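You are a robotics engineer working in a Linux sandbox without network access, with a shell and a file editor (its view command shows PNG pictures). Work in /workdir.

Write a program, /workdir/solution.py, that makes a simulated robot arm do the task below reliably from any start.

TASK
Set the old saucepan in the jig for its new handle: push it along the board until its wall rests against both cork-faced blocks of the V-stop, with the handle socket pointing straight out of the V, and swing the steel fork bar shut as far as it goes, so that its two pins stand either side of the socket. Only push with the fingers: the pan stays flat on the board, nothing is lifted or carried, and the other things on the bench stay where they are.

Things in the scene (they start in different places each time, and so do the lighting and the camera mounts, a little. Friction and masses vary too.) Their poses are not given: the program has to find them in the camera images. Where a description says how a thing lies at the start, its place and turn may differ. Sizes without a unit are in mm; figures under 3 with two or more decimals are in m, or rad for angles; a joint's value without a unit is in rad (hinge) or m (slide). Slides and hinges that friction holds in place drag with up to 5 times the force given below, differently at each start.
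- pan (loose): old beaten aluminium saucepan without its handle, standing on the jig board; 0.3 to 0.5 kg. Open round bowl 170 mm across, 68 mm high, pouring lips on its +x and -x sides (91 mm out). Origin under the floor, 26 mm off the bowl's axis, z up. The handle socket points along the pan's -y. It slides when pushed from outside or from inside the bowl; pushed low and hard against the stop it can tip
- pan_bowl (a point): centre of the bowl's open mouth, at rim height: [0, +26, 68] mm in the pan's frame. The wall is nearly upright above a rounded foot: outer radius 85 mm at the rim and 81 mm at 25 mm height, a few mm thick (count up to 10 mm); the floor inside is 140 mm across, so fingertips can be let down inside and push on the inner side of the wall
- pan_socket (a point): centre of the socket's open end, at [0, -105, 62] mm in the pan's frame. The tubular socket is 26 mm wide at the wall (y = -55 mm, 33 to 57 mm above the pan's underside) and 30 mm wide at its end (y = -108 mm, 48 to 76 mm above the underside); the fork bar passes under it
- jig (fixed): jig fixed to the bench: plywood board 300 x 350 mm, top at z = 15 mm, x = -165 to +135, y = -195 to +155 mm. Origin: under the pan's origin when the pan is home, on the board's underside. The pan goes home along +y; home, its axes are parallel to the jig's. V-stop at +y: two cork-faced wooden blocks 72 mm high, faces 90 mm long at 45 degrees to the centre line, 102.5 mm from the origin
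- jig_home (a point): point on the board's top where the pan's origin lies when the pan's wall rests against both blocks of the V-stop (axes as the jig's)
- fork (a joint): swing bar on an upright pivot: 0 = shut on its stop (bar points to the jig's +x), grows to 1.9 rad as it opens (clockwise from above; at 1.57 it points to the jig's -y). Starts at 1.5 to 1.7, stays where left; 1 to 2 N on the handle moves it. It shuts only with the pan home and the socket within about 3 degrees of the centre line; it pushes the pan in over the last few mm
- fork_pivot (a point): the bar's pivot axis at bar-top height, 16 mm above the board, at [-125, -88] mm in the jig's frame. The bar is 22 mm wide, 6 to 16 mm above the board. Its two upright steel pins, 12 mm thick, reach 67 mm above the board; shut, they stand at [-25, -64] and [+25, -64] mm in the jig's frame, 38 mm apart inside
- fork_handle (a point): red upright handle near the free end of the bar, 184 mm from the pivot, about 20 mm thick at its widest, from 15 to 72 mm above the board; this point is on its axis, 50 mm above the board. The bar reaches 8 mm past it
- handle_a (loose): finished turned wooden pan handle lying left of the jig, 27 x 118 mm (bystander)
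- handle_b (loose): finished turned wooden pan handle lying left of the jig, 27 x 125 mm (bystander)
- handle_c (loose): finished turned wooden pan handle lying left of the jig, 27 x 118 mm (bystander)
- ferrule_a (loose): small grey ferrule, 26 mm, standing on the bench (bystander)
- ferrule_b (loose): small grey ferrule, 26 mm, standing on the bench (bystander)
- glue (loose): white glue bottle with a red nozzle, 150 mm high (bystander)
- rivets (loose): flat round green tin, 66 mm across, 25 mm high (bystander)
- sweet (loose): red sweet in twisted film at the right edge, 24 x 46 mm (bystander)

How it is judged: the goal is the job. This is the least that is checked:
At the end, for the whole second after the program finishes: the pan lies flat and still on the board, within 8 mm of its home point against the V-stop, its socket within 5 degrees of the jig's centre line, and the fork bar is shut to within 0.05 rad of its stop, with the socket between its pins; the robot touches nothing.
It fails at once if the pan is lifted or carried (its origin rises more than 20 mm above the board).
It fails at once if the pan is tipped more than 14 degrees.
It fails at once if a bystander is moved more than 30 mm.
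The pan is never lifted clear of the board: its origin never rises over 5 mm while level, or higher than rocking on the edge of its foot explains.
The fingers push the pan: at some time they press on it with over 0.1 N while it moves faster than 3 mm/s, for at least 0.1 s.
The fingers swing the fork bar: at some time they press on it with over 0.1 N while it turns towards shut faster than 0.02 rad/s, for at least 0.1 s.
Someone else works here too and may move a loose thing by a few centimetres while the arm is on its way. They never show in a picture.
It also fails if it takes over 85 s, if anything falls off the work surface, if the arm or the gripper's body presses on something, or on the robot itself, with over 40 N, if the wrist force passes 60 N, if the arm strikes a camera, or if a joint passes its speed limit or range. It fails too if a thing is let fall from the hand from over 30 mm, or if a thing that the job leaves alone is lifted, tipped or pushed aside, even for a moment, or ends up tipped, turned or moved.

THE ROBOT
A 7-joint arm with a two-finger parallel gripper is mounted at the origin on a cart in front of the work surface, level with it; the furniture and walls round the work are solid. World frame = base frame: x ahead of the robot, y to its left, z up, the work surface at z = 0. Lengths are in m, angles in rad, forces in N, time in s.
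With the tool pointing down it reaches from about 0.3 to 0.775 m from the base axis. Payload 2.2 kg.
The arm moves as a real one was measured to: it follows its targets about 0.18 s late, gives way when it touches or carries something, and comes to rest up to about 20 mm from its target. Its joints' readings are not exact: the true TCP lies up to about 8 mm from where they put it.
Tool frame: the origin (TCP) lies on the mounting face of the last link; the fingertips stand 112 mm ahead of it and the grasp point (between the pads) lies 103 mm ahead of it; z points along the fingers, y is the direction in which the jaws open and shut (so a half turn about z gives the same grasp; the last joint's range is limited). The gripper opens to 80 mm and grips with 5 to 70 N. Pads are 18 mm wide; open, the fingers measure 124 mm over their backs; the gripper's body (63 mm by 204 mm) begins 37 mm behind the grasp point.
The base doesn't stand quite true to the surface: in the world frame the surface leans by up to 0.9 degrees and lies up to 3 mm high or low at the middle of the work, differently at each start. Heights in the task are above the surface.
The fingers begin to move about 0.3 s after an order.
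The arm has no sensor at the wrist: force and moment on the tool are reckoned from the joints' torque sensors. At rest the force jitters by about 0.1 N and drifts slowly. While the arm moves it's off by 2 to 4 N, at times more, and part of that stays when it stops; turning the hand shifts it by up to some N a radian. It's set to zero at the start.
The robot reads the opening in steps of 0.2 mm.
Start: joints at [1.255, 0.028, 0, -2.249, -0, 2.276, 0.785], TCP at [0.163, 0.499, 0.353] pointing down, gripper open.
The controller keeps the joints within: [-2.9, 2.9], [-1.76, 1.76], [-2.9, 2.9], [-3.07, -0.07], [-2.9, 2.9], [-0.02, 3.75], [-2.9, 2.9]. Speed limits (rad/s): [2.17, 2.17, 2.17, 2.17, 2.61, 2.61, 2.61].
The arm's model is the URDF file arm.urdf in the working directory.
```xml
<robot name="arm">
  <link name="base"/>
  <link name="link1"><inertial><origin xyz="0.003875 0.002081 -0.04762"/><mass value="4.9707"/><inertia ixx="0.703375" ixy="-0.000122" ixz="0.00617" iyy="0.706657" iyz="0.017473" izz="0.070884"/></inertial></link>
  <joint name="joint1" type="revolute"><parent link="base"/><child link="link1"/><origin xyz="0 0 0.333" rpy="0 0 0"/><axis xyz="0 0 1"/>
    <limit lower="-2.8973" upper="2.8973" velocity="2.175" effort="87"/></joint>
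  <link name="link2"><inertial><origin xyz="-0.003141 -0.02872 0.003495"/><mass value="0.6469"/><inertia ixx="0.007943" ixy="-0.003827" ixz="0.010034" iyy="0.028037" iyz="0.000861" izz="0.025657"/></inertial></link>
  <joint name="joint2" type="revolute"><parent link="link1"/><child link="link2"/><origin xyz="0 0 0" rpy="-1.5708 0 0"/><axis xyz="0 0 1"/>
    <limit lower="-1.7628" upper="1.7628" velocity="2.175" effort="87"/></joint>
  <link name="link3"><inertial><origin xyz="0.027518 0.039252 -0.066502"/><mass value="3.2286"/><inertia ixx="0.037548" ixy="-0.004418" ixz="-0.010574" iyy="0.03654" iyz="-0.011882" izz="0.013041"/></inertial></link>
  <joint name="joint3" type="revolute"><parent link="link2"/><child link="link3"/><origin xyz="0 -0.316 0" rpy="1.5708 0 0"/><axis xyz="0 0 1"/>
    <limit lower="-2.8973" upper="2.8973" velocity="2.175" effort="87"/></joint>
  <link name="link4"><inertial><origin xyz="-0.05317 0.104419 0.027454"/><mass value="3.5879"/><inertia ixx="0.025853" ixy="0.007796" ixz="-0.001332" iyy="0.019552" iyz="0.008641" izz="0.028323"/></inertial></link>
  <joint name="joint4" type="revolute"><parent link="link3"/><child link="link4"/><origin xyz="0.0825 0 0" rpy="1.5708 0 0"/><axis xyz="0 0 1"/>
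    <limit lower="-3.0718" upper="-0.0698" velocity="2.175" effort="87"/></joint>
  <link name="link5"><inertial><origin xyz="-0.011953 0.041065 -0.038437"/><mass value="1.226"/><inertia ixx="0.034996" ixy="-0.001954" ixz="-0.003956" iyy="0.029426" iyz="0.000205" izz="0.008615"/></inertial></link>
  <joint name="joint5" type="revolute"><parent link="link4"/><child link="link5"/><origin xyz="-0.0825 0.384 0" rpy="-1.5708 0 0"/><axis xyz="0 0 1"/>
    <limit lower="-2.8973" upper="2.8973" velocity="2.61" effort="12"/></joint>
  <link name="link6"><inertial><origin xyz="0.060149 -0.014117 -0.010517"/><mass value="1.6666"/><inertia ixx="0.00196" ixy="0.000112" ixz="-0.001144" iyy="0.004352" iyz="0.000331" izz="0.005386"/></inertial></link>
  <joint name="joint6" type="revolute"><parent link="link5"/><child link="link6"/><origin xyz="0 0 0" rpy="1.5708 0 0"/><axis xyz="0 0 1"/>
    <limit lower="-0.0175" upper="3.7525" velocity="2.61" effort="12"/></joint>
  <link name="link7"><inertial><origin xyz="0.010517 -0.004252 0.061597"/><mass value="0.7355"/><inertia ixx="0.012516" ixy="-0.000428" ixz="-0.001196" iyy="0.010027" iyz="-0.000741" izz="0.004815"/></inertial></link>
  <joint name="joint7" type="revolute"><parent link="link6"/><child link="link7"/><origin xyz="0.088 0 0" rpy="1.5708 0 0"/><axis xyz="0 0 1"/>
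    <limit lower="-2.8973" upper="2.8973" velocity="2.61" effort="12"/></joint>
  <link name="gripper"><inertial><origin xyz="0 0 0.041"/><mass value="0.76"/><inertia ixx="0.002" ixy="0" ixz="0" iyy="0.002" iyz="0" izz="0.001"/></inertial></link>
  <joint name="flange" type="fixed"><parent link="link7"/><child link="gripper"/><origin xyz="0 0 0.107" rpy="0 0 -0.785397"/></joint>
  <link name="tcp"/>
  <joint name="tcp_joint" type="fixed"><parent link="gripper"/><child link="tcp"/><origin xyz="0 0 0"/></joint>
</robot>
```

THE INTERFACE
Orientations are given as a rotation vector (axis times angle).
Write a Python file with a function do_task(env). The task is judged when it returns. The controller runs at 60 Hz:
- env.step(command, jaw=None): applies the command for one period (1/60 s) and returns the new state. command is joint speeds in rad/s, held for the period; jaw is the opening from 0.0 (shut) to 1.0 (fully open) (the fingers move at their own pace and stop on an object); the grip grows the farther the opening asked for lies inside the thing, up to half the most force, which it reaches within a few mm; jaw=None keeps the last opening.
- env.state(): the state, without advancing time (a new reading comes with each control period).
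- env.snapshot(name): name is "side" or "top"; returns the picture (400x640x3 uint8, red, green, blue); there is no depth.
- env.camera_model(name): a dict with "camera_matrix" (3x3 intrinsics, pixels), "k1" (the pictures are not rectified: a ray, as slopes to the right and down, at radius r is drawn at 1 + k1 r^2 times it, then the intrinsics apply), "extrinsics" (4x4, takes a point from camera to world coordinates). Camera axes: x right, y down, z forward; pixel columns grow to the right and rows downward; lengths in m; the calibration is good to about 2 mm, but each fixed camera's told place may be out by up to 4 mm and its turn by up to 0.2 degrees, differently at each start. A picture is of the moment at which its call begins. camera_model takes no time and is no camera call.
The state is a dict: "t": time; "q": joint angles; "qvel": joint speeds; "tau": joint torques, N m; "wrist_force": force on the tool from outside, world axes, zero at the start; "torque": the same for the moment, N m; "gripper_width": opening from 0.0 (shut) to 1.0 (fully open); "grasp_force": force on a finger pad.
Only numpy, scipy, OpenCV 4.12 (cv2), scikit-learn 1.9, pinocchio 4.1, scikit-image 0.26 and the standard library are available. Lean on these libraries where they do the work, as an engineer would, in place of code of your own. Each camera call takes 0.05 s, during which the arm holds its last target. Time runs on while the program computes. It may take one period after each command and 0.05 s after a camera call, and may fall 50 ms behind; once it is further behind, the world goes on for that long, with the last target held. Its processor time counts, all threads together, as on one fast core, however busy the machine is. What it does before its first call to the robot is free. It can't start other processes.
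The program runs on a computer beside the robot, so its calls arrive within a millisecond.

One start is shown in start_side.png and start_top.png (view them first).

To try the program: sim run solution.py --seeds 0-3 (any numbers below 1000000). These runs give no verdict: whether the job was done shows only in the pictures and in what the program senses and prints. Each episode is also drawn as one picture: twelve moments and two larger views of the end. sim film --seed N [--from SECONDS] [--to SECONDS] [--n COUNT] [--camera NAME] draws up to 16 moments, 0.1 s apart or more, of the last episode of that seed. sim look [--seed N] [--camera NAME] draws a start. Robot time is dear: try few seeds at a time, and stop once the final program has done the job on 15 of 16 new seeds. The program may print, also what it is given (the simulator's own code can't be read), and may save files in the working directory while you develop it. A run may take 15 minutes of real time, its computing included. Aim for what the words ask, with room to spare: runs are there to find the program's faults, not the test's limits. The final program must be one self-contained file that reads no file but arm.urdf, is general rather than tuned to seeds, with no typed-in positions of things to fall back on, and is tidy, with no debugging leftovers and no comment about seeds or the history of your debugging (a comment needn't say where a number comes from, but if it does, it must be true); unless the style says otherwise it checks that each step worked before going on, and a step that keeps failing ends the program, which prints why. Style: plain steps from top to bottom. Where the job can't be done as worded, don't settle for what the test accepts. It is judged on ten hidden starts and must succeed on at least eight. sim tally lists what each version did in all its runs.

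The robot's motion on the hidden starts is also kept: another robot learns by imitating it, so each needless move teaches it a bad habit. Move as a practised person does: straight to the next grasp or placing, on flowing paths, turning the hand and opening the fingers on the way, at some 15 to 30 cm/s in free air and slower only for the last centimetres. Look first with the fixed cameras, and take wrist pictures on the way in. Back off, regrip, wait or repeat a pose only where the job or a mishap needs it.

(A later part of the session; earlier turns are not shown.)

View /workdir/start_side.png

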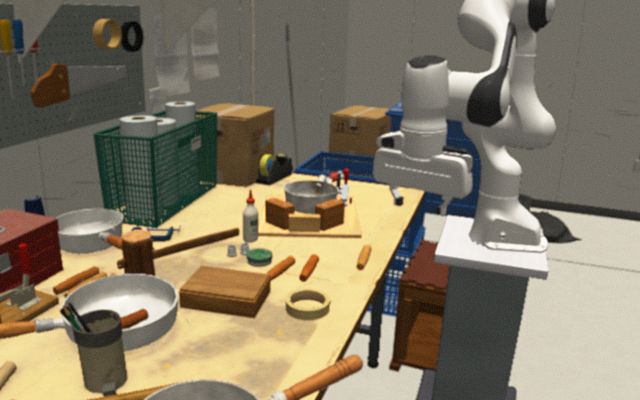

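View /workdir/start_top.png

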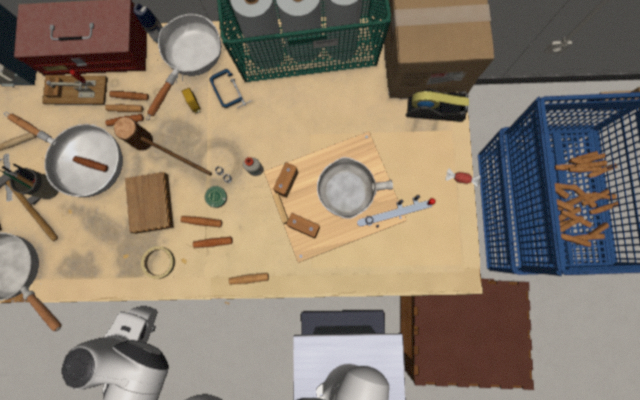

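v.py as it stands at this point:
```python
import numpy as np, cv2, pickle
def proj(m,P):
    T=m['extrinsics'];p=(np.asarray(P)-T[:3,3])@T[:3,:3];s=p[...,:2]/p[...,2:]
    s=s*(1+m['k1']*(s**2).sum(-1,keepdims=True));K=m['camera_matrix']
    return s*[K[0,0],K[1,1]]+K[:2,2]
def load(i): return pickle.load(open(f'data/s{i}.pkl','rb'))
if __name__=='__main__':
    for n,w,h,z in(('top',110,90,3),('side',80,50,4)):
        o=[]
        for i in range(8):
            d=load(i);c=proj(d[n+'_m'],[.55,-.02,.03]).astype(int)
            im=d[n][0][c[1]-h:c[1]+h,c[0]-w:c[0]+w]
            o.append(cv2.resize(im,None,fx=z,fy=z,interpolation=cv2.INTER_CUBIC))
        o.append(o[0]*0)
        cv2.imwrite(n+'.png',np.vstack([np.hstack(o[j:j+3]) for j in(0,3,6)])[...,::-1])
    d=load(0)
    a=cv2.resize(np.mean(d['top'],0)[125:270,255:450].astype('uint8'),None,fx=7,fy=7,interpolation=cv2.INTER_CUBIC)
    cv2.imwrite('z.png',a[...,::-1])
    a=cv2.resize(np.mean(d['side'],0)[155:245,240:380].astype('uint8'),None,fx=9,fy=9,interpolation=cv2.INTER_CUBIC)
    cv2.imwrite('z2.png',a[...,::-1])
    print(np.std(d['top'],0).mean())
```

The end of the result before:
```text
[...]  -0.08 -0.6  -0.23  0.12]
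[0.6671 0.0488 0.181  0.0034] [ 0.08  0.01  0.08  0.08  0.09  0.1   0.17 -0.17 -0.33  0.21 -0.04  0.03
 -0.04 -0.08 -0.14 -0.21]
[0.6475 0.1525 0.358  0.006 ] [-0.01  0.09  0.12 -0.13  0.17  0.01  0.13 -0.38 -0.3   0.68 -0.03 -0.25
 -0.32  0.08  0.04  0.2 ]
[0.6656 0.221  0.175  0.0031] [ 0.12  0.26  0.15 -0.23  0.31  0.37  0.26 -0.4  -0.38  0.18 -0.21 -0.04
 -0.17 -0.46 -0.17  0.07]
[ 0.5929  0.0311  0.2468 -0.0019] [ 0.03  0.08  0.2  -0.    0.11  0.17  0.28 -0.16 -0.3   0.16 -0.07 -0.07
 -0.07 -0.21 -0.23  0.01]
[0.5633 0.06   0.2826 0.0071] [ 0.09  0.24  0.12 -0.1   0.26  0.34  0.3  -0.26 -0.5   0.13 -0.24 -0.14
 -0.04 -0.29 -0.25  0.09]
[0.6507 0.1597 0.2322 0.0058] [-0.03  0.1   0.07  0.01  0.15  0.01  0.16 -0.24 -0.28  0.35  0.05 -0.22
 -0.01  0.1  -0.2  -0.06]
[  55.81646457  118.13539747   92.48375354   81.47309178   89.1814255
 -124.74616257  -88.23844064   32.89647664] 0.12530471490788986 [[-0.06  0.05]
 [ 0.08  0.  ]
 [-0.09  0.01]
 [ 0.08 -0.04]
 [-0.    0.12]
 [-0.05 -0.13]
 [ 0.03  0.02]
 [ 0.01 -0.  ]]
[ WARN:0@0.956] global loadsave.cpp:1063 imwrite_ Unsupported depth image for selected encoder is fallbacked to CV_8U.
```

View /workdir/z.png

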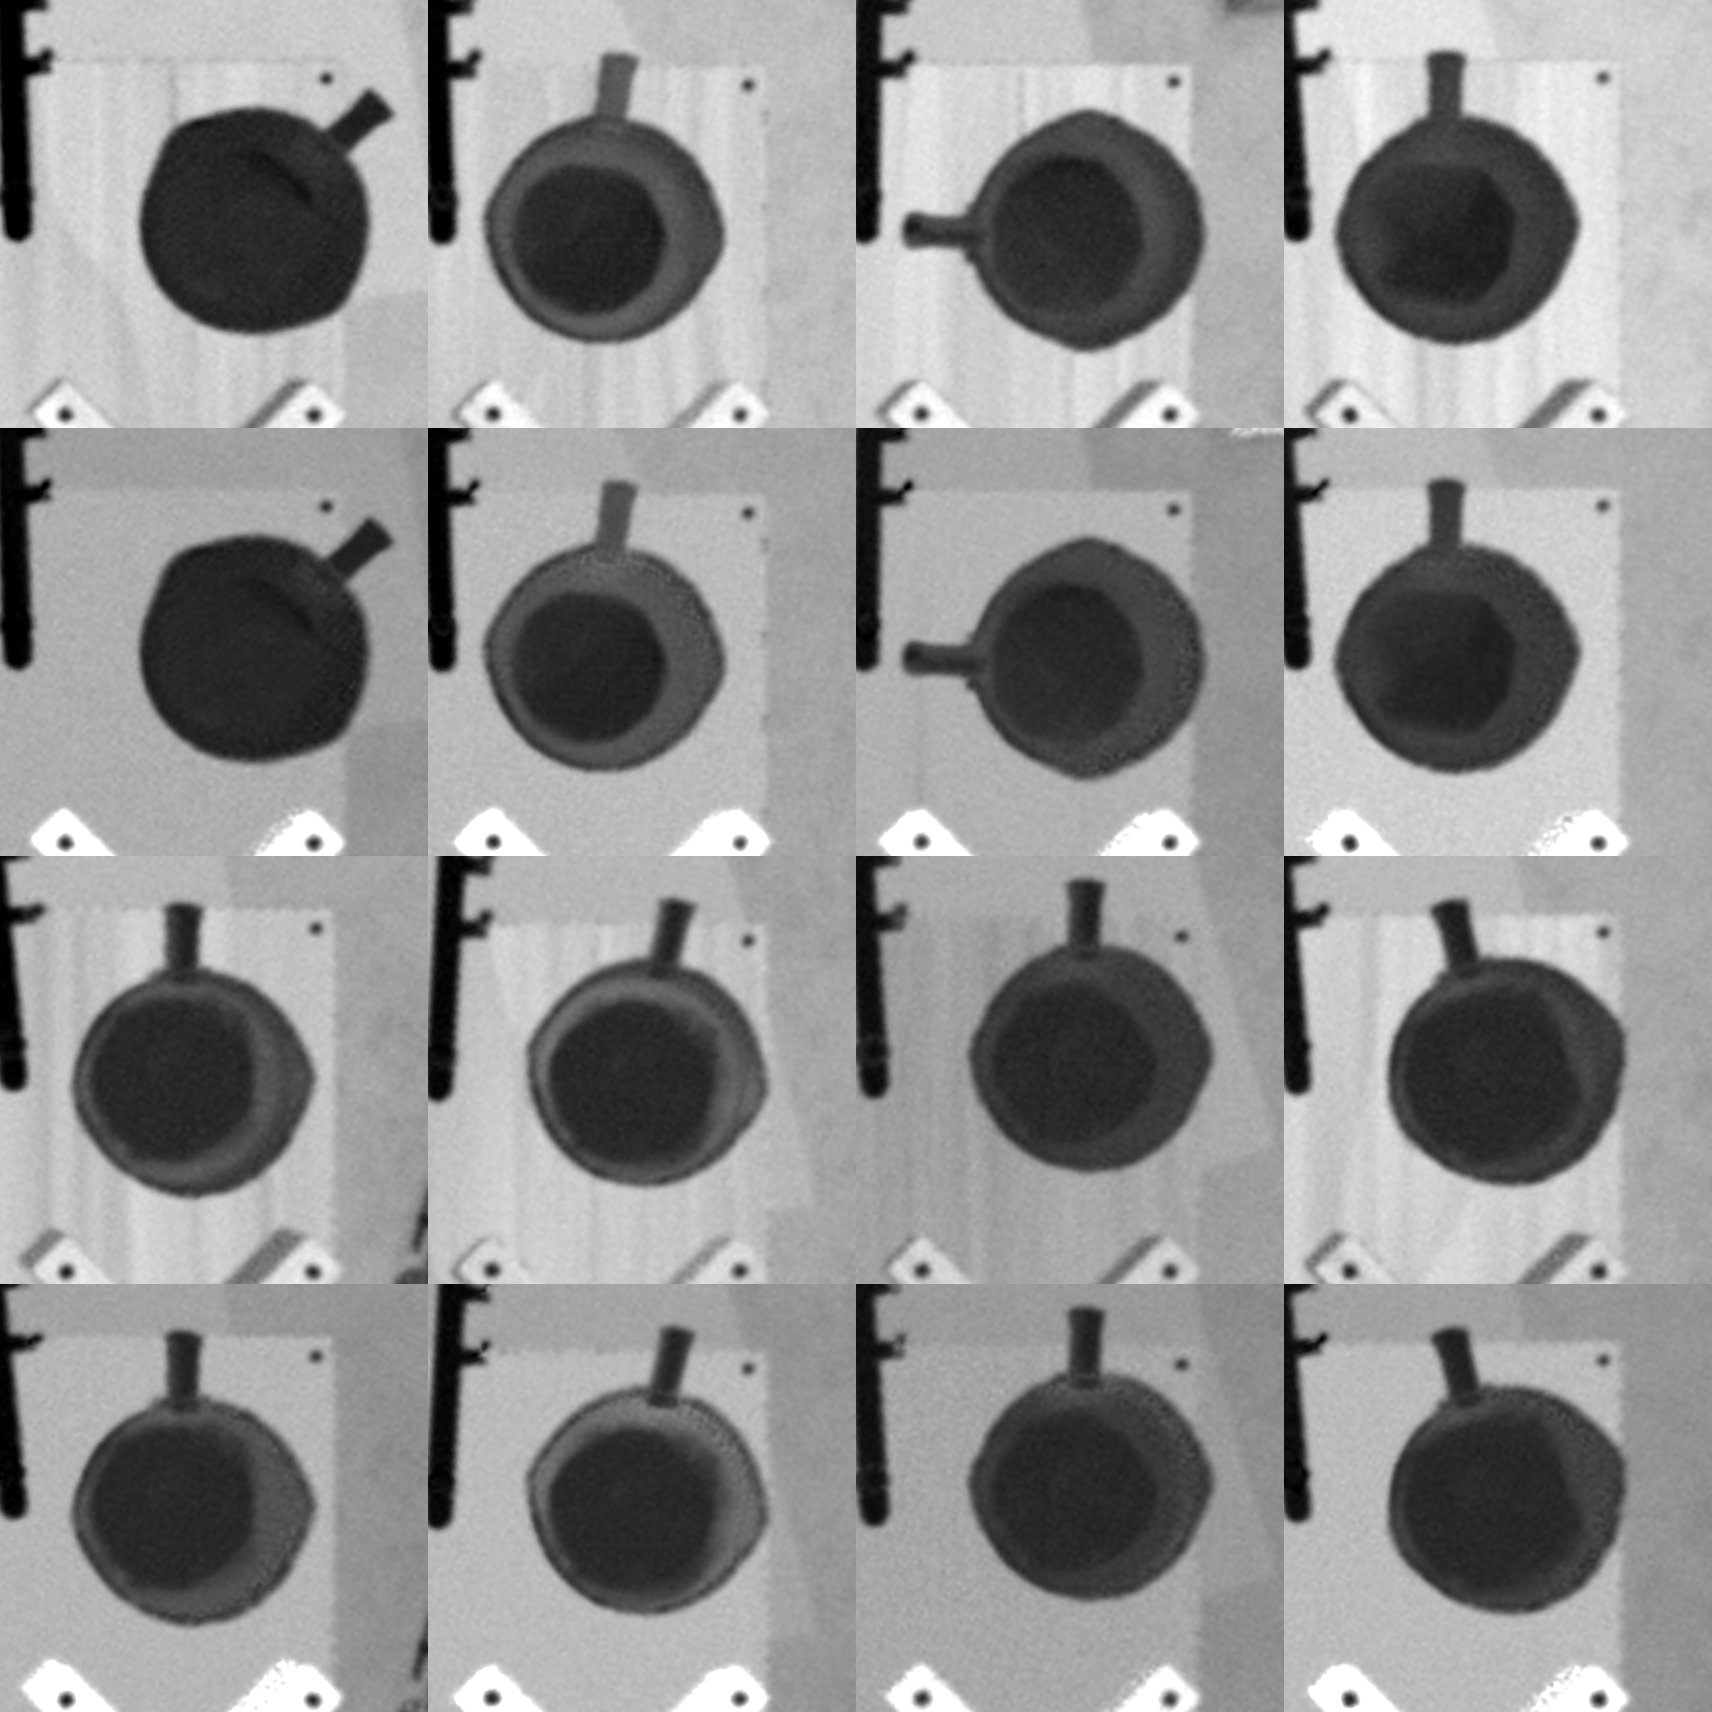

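```bash
cd /workdir; cat > p_head.py <<'E'
"""Seat the saucepan in the jig's V-stop and swing the fork bar shut, by pushing only.

Unless said otherwise, places are in the jig's frame with z = 0 on the board's top,
and the pan's pose is (x, y of the bowl's axis, turn from its home direction).
"""
import cv2
import numpy as np
import pinocchio as pin
from scipy.interpolate import BSpline
from scipy.ndimage import gaussian_filter, gaussian_filter1d
from scipy.optimize import least_squares

cv2.setNumThreads(1)

# The jig: four screws in the blocks, three in the board's corners, and the pivot's ring.
BOARD_TOP = 0.015
SCREWS = np.array([[-55.8, 118.1, 73], [55.8, 118.1, 73], [-92.5, 81.4, 73], [92.5, 81.4, 73],
                   [-150, 140, 0], [-150, -180, 0], [120, -180, 0]]) / 1000
PIVOT = np.array([-0.125, -0.088])
PIVOT_RING_Z, PIVOT_RING_RADIUS = 0.018, 0.0105
BAR_TOP, BAR_HALF_WIDTH = 0.016, 0.011
HANDLE_ARM = 0.184

# The pan, about the bowl's axis.
HOME = np.array([0.0, 0.026])
RIM_RADIUS, RIM_Z, LIP = 0.085, 0.068, 0.006
FOOT_RADIUS, FOOT_Z = 0.081, 0.025
SOCKET_SPAN, SOCKET_Z, SOCKET_HALF_WIDTH = (0.081, 0.134), (0.045, 0.062), (0.012, 0.014)


class StepFailed(Exception):
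    pass


def rot(angle):
    c, s = np.cos(angle), np.sin(angle)
    return np.array([[c, -s], [s, c]])


def wrap(angle):
    return (angle + np.pi) % (2 * np.pi) - np.pi


def at_height(xy, z):
    xy = np.asarray(xy, float)
    return np.concatenate([xy, np.broadcast_to(z, xy.shape[:-1])[..., None]], -1)


def frame(x, y, z, turn):
    return pin.SE3(pin.rpy.rpyToMatrix(0, 0, turn), np.array([x, y, z])).homogeneous


def grid(half, step):
    """Square grid of (x, y) points about the origin."""
    n = round(half / step)
    u = np.arange(-n, n + 1) * step
    return np.stack(np.meshgrid(u, u), -1)


# ---------------------------------------------------------------- seeing

class Camera:
    """The top camera, placed in the frame whose pose in the world is `origin`."""

    def __init__(self, model, origin=np.eye(4)):
        self.K, self.k1 = np.asarray(model["camera_matrix"]), model["k1"]
        pose = np.linalg.solve(origin, model["extrinsics"])
        self.axes, self.eye = pose[:3, :3], pose[:3, 3]

    def project(self, points):
        p = (points - self.eye) @ self.axes
        slope = p[..., :2] / p[..., 2:]
        slope = slope * (1 + self.k1 * (slope ** 2).sum(-1, keepdims=True))
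        return slope * np.diag(self.K)[:2] + self.K[:2, 2]

    def sample(self, channel, points):
        """The channel's values where a 2-D array of points is drawn."""
        pixels = self.project(points).astype(np.float32)
        return cv2.remap(channel, pixels, None, cv2.INTER_CUBIC, borderMode=cv2.BORDER_REPLICATE)

    def sees(self, points, spheres):
        """Which points are not hidden by any of the spheres (x, y, z, radius)."""
        rays = points - self.eye
        rays /= np.linalg.norm(rays, axis=-1, keepdims=True)
        centres = spheres[:, :3] - self.eye
        return (rays @ centres.T < np.sqrt((centres ** 2).sum(1) - spheres[:, 3] ** 2)).all(-1)


def tint(picture):
    """Blue over red, whatever the brightness: high on metal, low on the blocks."""
    return np.log((picture[..., 2] + 8) / (picture[..., 0] + 8))


def best_match(patch, points, template, method=cv2.TM_CCORR):
    """Score of the template's best place in the patch, and the point under its middle."""
    _, score, _, (col, row) = cv2.minMaxLoc(cv2.matchTemplate(patch, template.astype(np.float32), method))
    half = len(template) // 2
    return score, points[row + half, col + half]


def find_jig(picture, model):
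    """World pose (4x4) of the jig's frame, raised to the board's top."""
    camera, colour = Camera(model), tint(picture)

    # Roughly: the pattern of two brown blocks and a grey bar, anywhere within reach.
    points = at_height(grid(0.48, 0.005) + [0.55, 0], 0.07)
    patch = camera.sample(colour, points)
    patch = np.clip(patch - np.median(patch[60:-60, 60:-60]), -0.35, 0.35)
    matches = []
    for turn in np.radians(np.arange(-180, 180, 3)):
        x, y = np.moveaxis(grid(0.2, 0.005) @ rot(turn), -1, 0)
        block = np.maximum(abs((abs(x) + y) / 2 ** 0.5 - 0.121) - 0.019,
                           abs((abs(x) - y) / 2 ** 0.5 + 0.018) - 0.045)
        bar = np.maximum(abs(x - PIVOT[0]) - 0.02, abs(y - PIVOT[1]) - 0.04)
        template = 1.0 * (block < 0.011) - 2.0 * (block < 0) + 0.5 * (bar < 0)
        matches.append((*best_match(patch, points, template), turn))
    _, place, turn = max(matches, key=lambda m: m[0])
    pose = np.array([place[0], place[1], BOARD_TOP, turn])

    # Exactly: fit the screw heads and the pivot's dark ring.
    spots = gaussian_filter(colour, 1) - gaussian_filter(colour, 2)
    brightness = np.log(picture.mean(2) + 8)
    step = 0.0004
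    spot = np.exp(-(grid(0.002, step) ** 2).sum(-1) / 0.0015 ** 2)
    ring = -np.exp(-((np.linalg.norm(grid(0.015, step), axis=-1) - PIVOT_RING_RADIUS) / 0.003) ** 2)
    marks = np.vstack([SCREWS, at_height(PIVOT, PIVOT_RING_Z)])
    looks = [(spots, spot, cv2.TM_CCORR)] * len(SCREWS) + [(brightness, ring, cv2.TM_CCOEFF_NORMED)]
    for reach, count in ((0.012, 4), (0.008, 8), (0.004, 8)):
        camera, seen = Camera(model, frame(*pose)), []
        for mark, (channel, template, method) in zip(marks[:count], looks):
            points = mark + at_height(grid(reach + step * (len(template) // 2), step), 0)
            seen.append(camera.project(best_match(camera.sample(channel, points), points, template, method)[1]))

        def misfit(p):
            pixels = Camera(model, frame(*p)).project(marks[:count]) - seen
            return np.append(pixels, 30 * (p[2] - BOARD_TOP))

        fit = least_squares(misfit, pose, loss="cauchy", f_scale=0.5, x_scale=0.01)
        pose = fit.x
    if (np.linalg.norm(fit.fun[:-1].reshape(-1, 2), axis=1) < 0.8).sum() < 5:
        raise StepFailed("the jig was not found in the top picture")
    return frame(*pose)


def pan_outline(pan, eye):
    """Points and outward normals of the pan's outline as seen from `eye`, and which are on the socket."""
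    around = np.radians(np.arange(-74, 255, 4))
    normals = np.c_[np.cos(around + pan[2]), np.sin(around + pan[2])]
    rim = RIM_RADIUS + LIP * np.exp(-(np.sin(around) / 0.24) ** 2)
    lean = (normals @ (eye[:2] - pan[:2]) - rim) / (eye[2] - RIM_Z)
    foot_shows = FOOT_RADIUS + lean * (RIM_Z - FOOT_Z) > rim
    points = at_height(pan[:2] + normals * np.where(foot_shows, FOOT_RADIUS, rim)[:, None],
                       np.where(foot_shows, FOOT_Z, RIM_Z))
    along = np.linspace(0.099, 0.126, 10)
    for side in (-1, 1):
        edge = np.c_[side * np.interp(along, SOCKET_SPAN, SOCKET_HALF_WIDTH), -along]
        edge = at_height(pan[:2] + edge @ rot(pan[2]).T, np.interp(along, SOCKET_SPAN, SOCKET_Z))
        points = np.vstack([points, edge])
        normals = np.vstack([normals, np.tile(rot(pan[2]) @ [side, 0], (len(along), 1))])
    return points, normals, np.arange(len(points)) >= len(around)


class Eyes:
    """Finds the jig once, and then the pan and the fork bar on it."""

    def __init__(self, picture, model):
        self.jig = find_jig(picture, model)
        self.camera = Camera(model, self.jig)
        points = at_height(grid(0.24, 0.004) + [0, -0.06], RIM_Z)
        radius = np.linalg.norm(grid(0.1, 0.004), axis=-1)
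        _, centre = best_match(self.camera.sample(tint(picture), points), points,
                               radius < RIM_RADIUS, cv2.TM_CCOEFF)
        bowl = self.camera.sample(picture, centre + at_height(grid(0.055, 0.005), 0))
        self.grey = np.median(bowl[..., 0] / bowl[..., 2])
        board = self.camera.sample(picture, at_height(grid(0.14, 0.005), 0))
        self.wood = np.percentile(board[..., 0] - self.grey * board[..., 2], 60)

    def woodness(self, picture):
        """About 1 on wood and 0 on metal, whether the metal is lit or in shade."""
        return ((picture[..., 0] - self.grey * picture[..., 2]) / self.wood).astype(np.float32)

    def search_pan(self, picture, spheres, turn):
        """Rough pose of the pan anywhere on the board; `turn` is kept if the socket is hidden."""
        metal = np.clip(0.5 - self.woodness(picture), -0.25, 0.25)
        points = at_height(grid(0.22, 0.004) + [0, -0.06], RIM_Z)
        patch = self.camera.sample(metal, points) * self.camera.sees(points, spheres)
        radius = np.linalg.norm(grid(0.1, 0.004), axis=-1)
        centre = best_match(patch, points, 2.0 * (radius < RIM_RADIUS + 0.002) - (radius < 0.1))[1][:2]
        turns, along = np.radians(np.arange(-180, 180, 2)), np.linspace(0.1, 0.128, 8)
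        points = at_height(centre + np.c_[np.sin(turns), -np.cos(turns)][:, None] * along[:, None], SOCKET_Z[1])
        ring = (self.camera.sample(metal, points) * self.camera.sees(points, spheres)).min(1)
        socket = gaussian_filter1d(ring, 2, mode="wrap") - 0.5 * gaussian_filter1d(ring, 6, mode="wrap")
        return np.append(centre, turns[socket.argmax()] if socket.max() > 0.1 else turn)

    def fit_pan(self, picture, spheres, guess):
        """Fit the outline near `guess`. Gives the pose (None if it does not fit) and whether the socket showed."""
        wood, pan = self.woodness(picture), np.array(guess, float)
        for reach, tolerance in ((0.012, 0.004), (0.006, 0.0015), (0.005, 0.001)):
            points, normals, on_socket = pan_outline(pan, self.camera.eye)
            visible = self.camera.sees(points, spheres)
            offsets = np.arange(-reach - 0.004, reach + 0.0045, 0.001)
            profiles = self.camera.sample(wood, points[:, None] + at_height(normals, 0)[:, None] * offsets[:, None])
            slopes = gaussian_filter1d(profiles, 1.5, axis=1, order=1)
            rows, peak = np.arange(len(points)), slopes[:, 4:-4].argmax(1) + 4
            before, top, after = (slopes[rows, peak + k] for k in (-1, 0, 1))
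            gaps = offsets[peak] + 0.0005 * (after - before) / np.maximum(2 * top - before - after, 1e-6)
            found = visible & (top > 0.04) & (top >= np.maximum(before, after))
            arms = points[:, :2] - pan[:2]
            jacobian = np.c_[normals, arms[:, 0] * normals[:, 1] - arms[:, 1] * normals[:, 0]]
            change = np.zeros(3)
            for _ in range(5):
                weighted = jacobian.T * (found / (1 + ((gaps - jacobian @ change) / tolerance) ** 2) ** 2)
                change = np.linalg.solve(weighted @ jacobian + np.diag([0.1, 0.1, 0.001]), weighted @ gaps)
            pan += change
        agree = found & (abs(gaps - jacobian @ change) < 0.002)
        self.dbg = (points, gaps - jacobian @ change, found, visible)  #DBG
        if agree[~on_socket].sum() < max(12, 0.55 * visible[~on_socket].sum()):
            return None, False
        return pan, agree[on_socket].sum() >= 7

    def fork_angle(self, picture, spheres):
        """Angle of the bar, from the grey strip through its pivot (None if it is hidden)."""
        metal = np.clip(0.4 - self.woodness(picture), -0.5, 0.5)
        angles = np.arange(-0.15, 2.0, 0.005)
        along = np.arange(0.02, 0.17, 0.008)
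        across = BAR_HALF_WIDTH * np.array([-1.3, -0.7, 0.7, 1.3])
        strip = (along[:, None] + 1j * across).ravel() * np.exp(-1j * angles)[:, None]
        points = at_height(PIVOT + np.stack([strip.real, strip.imag], -1), BAR_TOP)
        values = self.camera.sample(metal, points).reshape(len(angles), len(along), 4)
        visible = self.camera.sees(points, spheres).reshape(values.shape).all(2)
        edges = np.minimum(values[..., 1] - values[..., 0], values[..., 2] - values[..., 3])
        scores = (np.maximum(edges, 0) * visible).sum(1)
        return angles[scores.argmax()] if scores.max() > 2 else None
E
cat > t1.py <<'E'
from p_head import *
from v import load
import time,glob
NO=np.zeros((0,4));G=[]
for i in range(8):
    d=load(i);t=time.time();e=Eyes(d['top'][0].astype('f4'),d['top_m']);print('jig',e.jig[:3,3].round(4),np.arctan2(e.jig[1,0],e.jig[0,0]).round(4),round(time.time()-t,3),e.grey,e.wood)
    for im in d['top']:
        im=im.astype('f4');t=time.time();g=e.search_pan(im,NO,0);t1=time.time();p,s=e.fit_pan(im,NO,g);t2=time.time();f=e.fork_angle(im,NO)
        print((g*[1e3,1e3,57.3]).round(),(p*[1e3,1e3,57.3]).round(2),s,round(f,3),np.round([t1-t,t2-t1,time.time()-t2],3))
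    G.append(e.dbg[1]*1e3)
np.set_printoptions(linewidth=200,suppress=True);print(np.median(G,0).round(1));print(np.std(G,0).round(1))
m=load(0)['top_m']
for k in range(1,37):
    im=cv2.imread(f'pics/look_{k}.png')[...,::-1].astype('f4')
    try:
        e=Eyes(im,m);p,s=e.fit_pan(im,NO,e.search_pan(im,NO,0));print(k+7,e.jig[:2,3].round(2),(p*[1e3,1e3,57.3]).round(),s,e.fork_angle(im,NO).round(2))
    except Exception as x: print(k+7,x)
E
OMP_NUM_THREADS=1 python t1.py
```

```text
jig [0.5446 0.0825 0.0178] 0.1535 0.073 1.1326557 64.33325
[ 48. -64.  48.] [ 50.26 -63.53  47.09] True 1.605 [0.002 0.002 0.003]
[ 48. -64.  48.] [ 50.24 -63.5   47.  ] True 1.605 [0.002 0.002 0.003]
[ 48. -64.  48.] [ 50.23 -63.49  47.16] True 1.605 [0.002 0.002 0.003]
jig [0.6268 0.1148 0.0131] 0.4808 0.067 1.0614206 64.133316
[ -8. -56.   4.] [ -8.06 -57.69   5.56] True 1.61 [0.002 0.002 0.003]
[ -8. -56.   4.] [ -7.87 -57.85   5.41] True 1.61 [0.002 0.002 0.003]
[ -8. -56.   4.] [ -7.92 -57.76   5.52] True 1.61 [0.002 0.002 0.003]
jig [0.6677 0.0482 0.0161] 0.181 0.066 1.0619256 65.40419
[ 32. -56. -90.] [ 34.4  -56.55 -89.73] True 1.565 [0.002 0.002 0.003]
[ 32. -56. -90.] [ 34.34 -56.52 -89.46] True 1.56 [0.002 0.002 0.003]
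[ 32. -56. -90.] [ 34.26 -56.43 -89.53] True 1.56 [0.002 0.002 0.003]
jig [0.6485 0.1521 0.0169] 0.3573 0.065 1.0500337 69.56282
[-12. -56.  -4.] [-10.96 -57.32  -3.16] True 1.655 [0.002 0.002 0.003]
[-12. -56.  -4.] [-11.05 -57.43  -3.01] True 1.655 [0.002 0.002 0.003]
[-12. -56.  -4.] [-11.11 -57.32  -3.07] True 1.655 [0.002 0.002 0.003]
jig [0.6663 0.2208 0.0138] 0.1739 0.065 1.0062459 60.000698
[  4. -60.  -2.] [  4.35 -59.43  -2.38] True 1.675 [0.002 0.002 0.003]
[  4. -60.  -2.] [  4.36 -59.43  -2.41] True 1.675 [0.002 0.002 0.003]
[  4. -60.  -2.] [  4.38 -59.37  -2.42] True 1.675 [0.002 0.002 0.003]
jig [0.5935 0.0304 0.0109] 0.2471 0.067 0.97009754 61.26142
[ 24. -68.  10.] [ 25.16 -68.03  10.11] True 1.515 [0.002 0.002 0.003]
[ 24. -68.  10.] [ 25.16 -68.    10.08] True 1.515 [0.002 0.002 0.003]
[ 24. -68.  10.] [ 25.04 -68.15  10.2 ] True 1.515 [0.002 0.002 0.003]
jig [0.5638 0.0593 0.0191] 0.2826 0.068 1.0339795 48.086227
[ 36. -76.  -2.] [ 35.13 -78.05  -1.16] True 1.635 [0.002 0.002 0.003]
[ 36. -76.  -2.] [ 35.12 -78.11  -1.34] True 1.635 [0.002 0.002 0.003]
[ 36. -76.  -2.] [ 35.14 -78.16  -1.  ] True 1.63 [0.002 0.002 0.003]
jig [0.6514 0.1593 0.0174] 0.2318 0.066 1.0279504 63.97456
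[ 24. -68. -18.] [ 26.63 -67.88 -18.7 ] True 1.665 [0.002 0.002 0.003]
[ 24. -68. -18.] [ 26.7  -67.87 -18.63] True 1.665 [0.002 0.002 0.003]
[ 24. -68. -18.] [ 26.72 -67.92 -18.79] True 1.665 [0.002 0.002 0.003]
[ 0.3  0.3  0.3  0.   0.4 -0.1  0.3  0.6  0.6  0.7  0.4  0.6  0.9  1.   0.6  1.1  0.4  0.4 -0.1  0.  -0.2 -0.1  0.3  0.  -0.3 -0.4 -0.2 -0.   0.1 -0.1  0.1 -0.4 -0.1  0.3  0.2  0.6  0.8  0.9  1.1
  0.6  0.4  1.1  1.2  1.2  0.8  0.7  0.6  0.4  0.1  0.5 -0.1 -0.3  0.1 -0.2 -0.2 -0.3 -0.4 -0.3  0.3  1.5  1.7  1.8  0.4  0.8  0.5  1.1  1.   1.   0.4  0.4  0.5  0.4  0.1  0.1  0.1  0.2 -0.   0.1
  0.2  0.  -0.   0.1  1.8 -0.3 -0.7 -0.4 -0.6 -1.3 -1.1 -1.2 -0.6 -0.5  0.1 -0.1 -0.3 -0.7 -0.6 -0.9 -0.9 -0.8 -0.6 -0.1  0.3]
[1.1 0.4 0.4 0.6 0.3 0.5 0.5 0.4 0.4 0.5 0.3 0.3 0.5 0.3 0.6 0.4 0.6 0.2 0.5 0.3 0.3 0.3 0.4 0.3 0.4 0.4 0.6 0.3 0.2 0.3 0.4 0.5 0.3 0.4 0.5 0.3 0.3 0.6 0.7 0.6 0.5 0.3 0.5 0.5 0.4 0.5 0.4 0.5 0.4
 0.4 0.4 0.3 0.4 0.5 0.3 0.4 0.5 0.2 0.4 0.8 0.9 0.8 0.6 0.8 0.5 0.4 0.6 0.7 0.5 0.6 0.6 0.5 0.5 0.3 0.5 0.3 0.4 0.5 0.4 0.5 0.4 1.6 1.7 1.  0.9 0.9 0.8 0.8 0.9 0.9 0.9 0.9 0.8 0.6 0.6 0.6 0.7 0.7
 0.7 0.6 0.6 0.4 0.4]
8 [0.62 0.03] [ 11. -70.   0.] False 1.65
9 [0.6  0.15] [ -2. -83. 174.] True 1.51
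10 [0.6 0.1] [ 12. -87. -29.] True 1.59
11 [0.67 0.11] [ -9. -38.  -4.] True 1.7
12 [0.57 0.08] [ -3. -66.  -4.] True 1.69
13 [0.67 0.22] [ -5. -66. -13.] True 1.69
14 [0.59 0.1 ] [ 31. -42. -34.] True 1.6
15 [0.62 0.04] [  1. -69.   3.] True 1.6
16 [0.63 0.07] [ -6. -75.  21.] True 1.51
17 [0.57 0.04] [-15. -59.   0.] False 1.65
18 [0.56 0.04] [ 36. -49. -84.] True 1.6
19 [0.61 0.18] [ 57. -60. -40.] True 1.56
20 [0.59 0.02] [ 21. -73. 125.] True 1.64
21 [0.69 0.11] [  6. -36.  -5.] True 1.7
22 [ 0.55 -0.03] [ 47. -71. -55.] True 1.51
23 [0.67 0.16] [  4. -41.  -1.] True 1.65
24 [0.61 0.01] [ -2. -36.  27.] True 1.65
25 [0.65 0.05] [-24. -70. -15.] True 1.53
26 [0.58 0.03] [ 19. -51.  -1.] True 1.61
27 [0.68 0.12] [ 13. -43.  -2.] True 1.57
28 [0.66 0.2 ] [ 14. -66. -41.] True 1.61
29 [0.64 0.09] [-13. -74.   4.] True 1.51
30 [0.62 0.17] [ 52. -63.  -2.] True 1.58
31 [0.63 0.04] [  6. -74.  -3.] True 1.72
32 [0.57 0.17] [  7. -57.  13.] True 1.67
33 [0.52 0.02] [  7. -41.  93.] True 1.54
34 [0.6  0.13] [   2.  -50. -171.] True 1.61
35 [0.55 0.13] [  3. -63.  81.] True 1.67
36 [0.54 0.08] [ -0. -61.  10.] True 1.55
37 [0.59 0.03] [  -1.  -65. -123.] True 1.54
38 [0.56 0.06] [ 10. -54. 106.] True 1.59
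39 [0.65 0.11] [ -3. -87.  -3.] True 1.71
40 [0.66 0.13] [  4. -37.   4.] True 1.62
41 [0.65 0.2 ] [  6. -62.  12.] True 1.57
42 [0.58 0.17] [  6. -71. -16.] True 1.53
43 [0.57 0.08] [  2. -66.   1.] True 1.59
```

```bash
cd /workdir; cat > t2.py <<'E'
from p_head import *
from v import load
m=load(0)['top_m'];o=[]
for k in (1,10,13):
    im=cv2.imread(f'pics/look_{k}.png')[...,::-1].astype('f4');e=Eyes(im,m);print(e.grey,e.wood)
    P=at_height(grid(.16,.0007)+[0,-.08],.068)
    o.append(np.vstack([e.camera.sample(im,P),np.dstack([e.camera.sample(e.woodness(im),P)*200]*3)]))
cv2.imwrite('z.png',np.hstack(o)[...,::-1].clip(0,255).astype('u1'))
E
python t2.py
cat p_head.py > ident.py; cat >> ident.py <<'E'
import pickle
M=pin.buildModelFromUrdf("arm.urdf");D=M.createData();F=M.getFrameId("tcp")
def ik(q,p,yaw):
    T=pin.SE3(pin.rpy.rpyToMatrix(np.pi,0,yaw),np.array(p))
    for _ in range(3):
        pin.framesForwardKinematics(M,D,q);c=D.oMf[F];e=np.r_[T.translation-c.translation,pin.log3(T.rotation@c.rotation.T)]
        J=pin.computeFrameJacobian(M,D,q,F,pin.LOCAL_WORLD_ALIGNED);q=q+np.linalg.solve(np.vstack([J,np.eye(7)[2]]),np.r_[e,-q[2]])
    return q
def do_task(env):
    q=np.array([1.255, 0.028, 0, -2.249, -0, 2.276, 0.785]);pin.framesForwardKinematics(M,D,q);x=np.r_[D.oMf[F].translation,pin.rpy.matrixToRpy(D.oMf[F].rotation)[2]];print(x)
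    log=[]
    def hold(T,v=np.zeros(7)):
        nonlocal q
        for _ in range(int(T*60+.5)): q=q+v/60;log.append((q,env.step(v)))
    for y,T,h in(([.6,0,.25,1.8],2.5,1),([.6,.1,.25,1.5],2.5,.7),([.605,.1,.25,1.52],.5,.7),([.59,.1,.25,1.48],1,.7)):
        y=np.array(y)
        for s in np.linspace(0,1,int(T*60)):
            z=x+(y-x)*s*s*(3-2*s);n=ik(q,z[:3],z[3]);log.append((n,env.step((n-q)*60)));q=n
        x=y;hold(h)
    hold(1/30,np.ones(7)*.9);hold(.8);hold(1/30,-np.ones(7)*.9);hold(.8)
    pickle.dump(log,open('data/id.pkl','wb'))
E
sim run ident.py --seeds 0; python -c "import matplotlib"
```

View /workdir/z.png

```text
0.9592704 57.62545
0.9763161 52.5051
1.1385071 59.12862
seed 0: ran (12.57 s)
  peaks (forces smoothed over 0.04 s; joint_speed as a share of its limit): {'wrist_N': 2.7, 'joint_speed': 0.46}
  printed:
    [0.16301917 0.49894884 0.35305021 1.2553968 ]
seed 0 drawn, picture: /workdir/pics/film_9_0.png
1 run
Traceback (most recent call last):
  File "<string>", line 1, in <module>
    import matplotlib
ModuleNotFoundError: No module named 'matplotlib'
```

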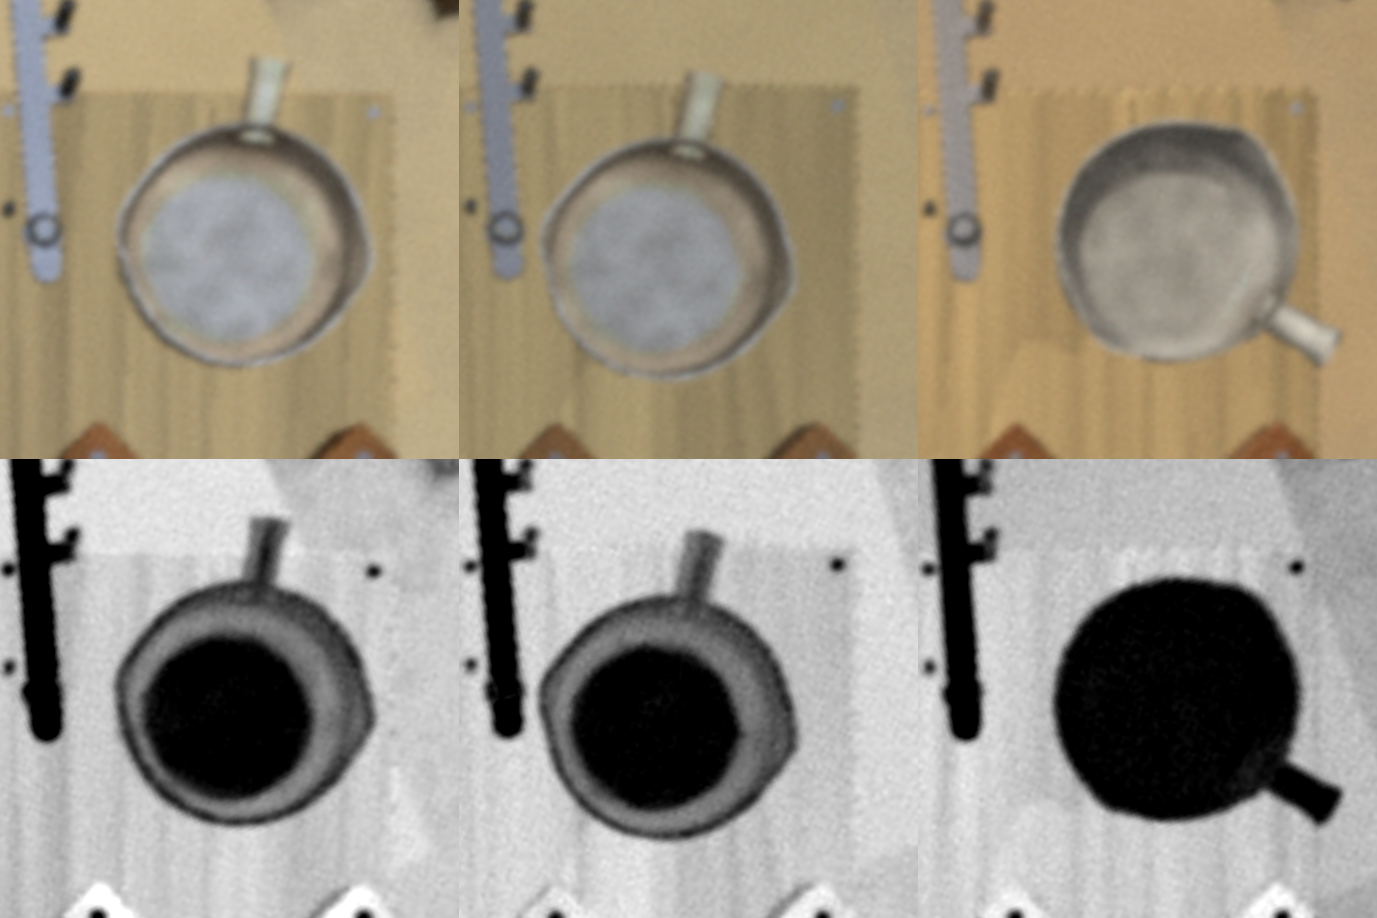

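```bash
cd /workdir; python - <<'E'
s=open('p_head.py').read()
s=s.replace('''        bowl = self.camera.sample(picture, centre + at_height(grid(0.055, 0.005), 0))
        self.grey = np.median(bowl[..., 0] / bowl[..., 2])''','''        wall = self.camera.sample(picture, centre + at_height(grid(0.1, 0.004), 0))[abs(radius - 0.073) < 0.007]
        self.grey = np.median(wall[:, 0] / wall[:, 2])''')
s=s.replace("np.clip(0.5 - self.woodness(picture), -0.25, 0.25)","np.clip(0.6 - self.woodness(picture), -0.25, 0.25)")
open('p_head.py','w').write(s)
E
OMP_NUM_THREADS=1 python t1.py | awk 'NR<=32 && NR%4==2 || /False/ || /^(8|17) /'
cat > plot.py <<'E'
import numpy as np,cv2
C=[(0,0,220),(0,160,0),(220,0,0),(0,160,200),(180,0,180),(160,160,0),(0,0,0)]
def plot(panels,fn='z.png',W=1500,H=230):
    o=[];t0=min(p[1][0] for p in panels);t1=max(p[1][-1] for p in panels)
    for name,t,Y in panels:
        Y=np.asarray(Y,float).reshape(len(t),-1);a=np.full((H,W,3),255,'u1');lo,hi=np.nanmin(Y),np.nanmax(Y)+1e-9
        X=lambda t:(60+(np.asarray(t)-t0)/(t1-t0)*(W-70)).astype(int);Z=lambda y:(H-15-(np.asarray(y)-lo)/(hi-lo)*(H-30)).astype(int)
        for s in range(int(t0)+1,int(t1)+1):cv2.line(a,(X(s),0),(X(s),H),(225,)*3);cv2.putText(a,str(s),(X(s),H-2),0,.4,0)
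        st=10**np.floor(np.log10((hi-lo)/2));st*=2 if (hi-lo)/st>10 else 1
        for y in np.arange(np.ceil(lo/st),hi/st)*st:cv2.line(a,(55,Z(y)),(W,Z(y)),(225,)*3);cv2.putText(a,'%g'%round(y,5),(2,Z(y)+4),0,.4,0)
        for k in range(Y.shape[1]):cv2.polylines(a,[np.c_[X(t),Z(Y[:,k])].astype('i4')],False,C[k],1,cv2.LINE_AA)
        cv2.putText(a,name,(70,14),0,.5,0);a[-1]=0;o.append(a)
    cv2.imwrite(fn,np.vstack(o))
E
cat > t3.py <<'E'
from ident import *
from plot import plot
L=pickle.load(open('data/id.pkl','rb'));t=np.array([s['t'] for _,s in L]);qt=np.array([q for q,_ in L]);q=np.array([s['q'] for _,s in L]);v=np.array([s['qvel'] for _,s in L])
def fk(q): pin.framesForwardKinematics(M,D,q);return D.oMf[F].act(np.array([0,0,.112]))
e=np.array([fk(a)-fk(b) for a,b in zip(qt,q)])
plot([('qerr',t,(qt-q).clip(-.06,.06)),('qerr-.18v',t,(qt-q-.18*v).clip(-.05,.05)),('tip err',t,e.clip(-.03,.03)*1e3),('v',t,v.clip(-.3,.3)),('F',t,[s['wrist_force'] for _,s in L])],H=280)
np.set_printoptions(precision=3,suppress=True,linewidth=150)
print(v[-102:-80])
for j in range(7):
    m=abs(v[:,j])>.01;A=np.c_[v[:,j],np.sign(v[:,j]),np.gradient(v[:,j],t),t*0+1]
    print(j,np.linalg.lstsq(A[m],(qt-q)[m,j],rcond=None)[0])
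E
python t3.py
```

View /workdir/z.png

```text
[ 48. -64.  48.] [ 50.25 -63.52  47.06] True 1.605 [0.002 0.002 0.004]
[ -8. -56.   4.] [ -7.68 -57.97   5.54] True 1.61 [0.002 0.002 0.003]
[ 32. -56. -90.] [ 34.66 -56.52 -89.77] True 1.56 [0.002 0.002 0.003]
[-12. -56.  -4.] [-10.83 -57.43  -3.24] True 1.65 [0.002 0.002 0.003]
[  4. -60.  -2.] [  4.71 -59.36  -2.59] True 1.675 [0.002 0.002 0.003]
[ 24. -68.  10.] [ 25.76 -68.16   9.59] True 1.515 [0.002 0.002 0.003]
[ 36. -76.  -2.] [ 35.28 -78.07  -1.19] True 1.63 [0.002 0.002 0.003]
[ 24. -68. -18.] [ 26.85 -67.91 -18.84] True 1.665 [0.002 0.002 0.003]
8 [0.62 0.03] [ 12. -71.   7.] True 1.65
17 [0.57 0.04] [-14. -59.  11.] True 1.65
[[ 0.    -0.     0.     0.    -0.     0.     0.   ]
 [-0.001  0.001  0.     0.     0.     0.    -0.   ]
 [ 0.     0.     0.    -0.001 -0.     0.001 -0.   ]
 [-0.     0.    -0.     0.     0.    -0.001 -0.   ]
 [-0.    -0.    -0.    -0.     0.    -0.    -0.   ]
 [ 0.    -0.001  0.    -0.     0.001  0.     0.   ]
 [ 0.011  0.001  0.012  0.001  0.009  0.001  0.024]
 [ 0.028  0.003  0.061 -0.002  0.088  0.046  0.063]
 [ 0.031  0.008  0.139  0.003  0.14   0.104  0.089]
 [ 0.055  0.002  0.174 -0.001  0.147  0.122  0.108]
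 [ 0.089  0.     0.184  0.001  0.134  0.121  0.13 ]
 [ 0.12  -0.002  0.179  0.001  0.113  0.11   0.154]
 [ 0.148 -0.001  0.168 -0.     0.092  0.1    0.175]
 [ 0.17   0.001  0.152  0.     0.071  0.087  0.189]
 [ 0.184  0.001  0.134 -0.     0.052  0.073  0.198]
 [ 0.193 -0.     0.115  0.     0.038  0.059  0.199]
 [ 0.194 -0.001  0.099  0.     0.026  0.048  0.196]
 [ 0.191  0.     0.083 -0.001  0.018  0.041  0.185]
 [ 0.182  0.001  0.068  0.     0.011  0.033  0.174]
 [ 0.169 -0.001  0.056  0.     0.007  0.026  0.157]
 [ 0.152 -0.001  0.044  0.001  0.004  0.02   0.138]
 [ 0.133 -0.001  0.035 -0.001  0.003  0.015  0.119]]
0 [ 0.169  0.004  0.013 -0.003]
1 [ 0.213  0.026  0.023 -0.02 ]
2 [0.09  0.003 0.005 0.   ]
3 [ 0.211  0.025  0.02  -0.001]
4 [ 0.074  0.014  0.002 -0.   ]
5 [ 0.228  0.014  0.011 -0.012]
6 [0.176 0.02  0.013 0.001]
```

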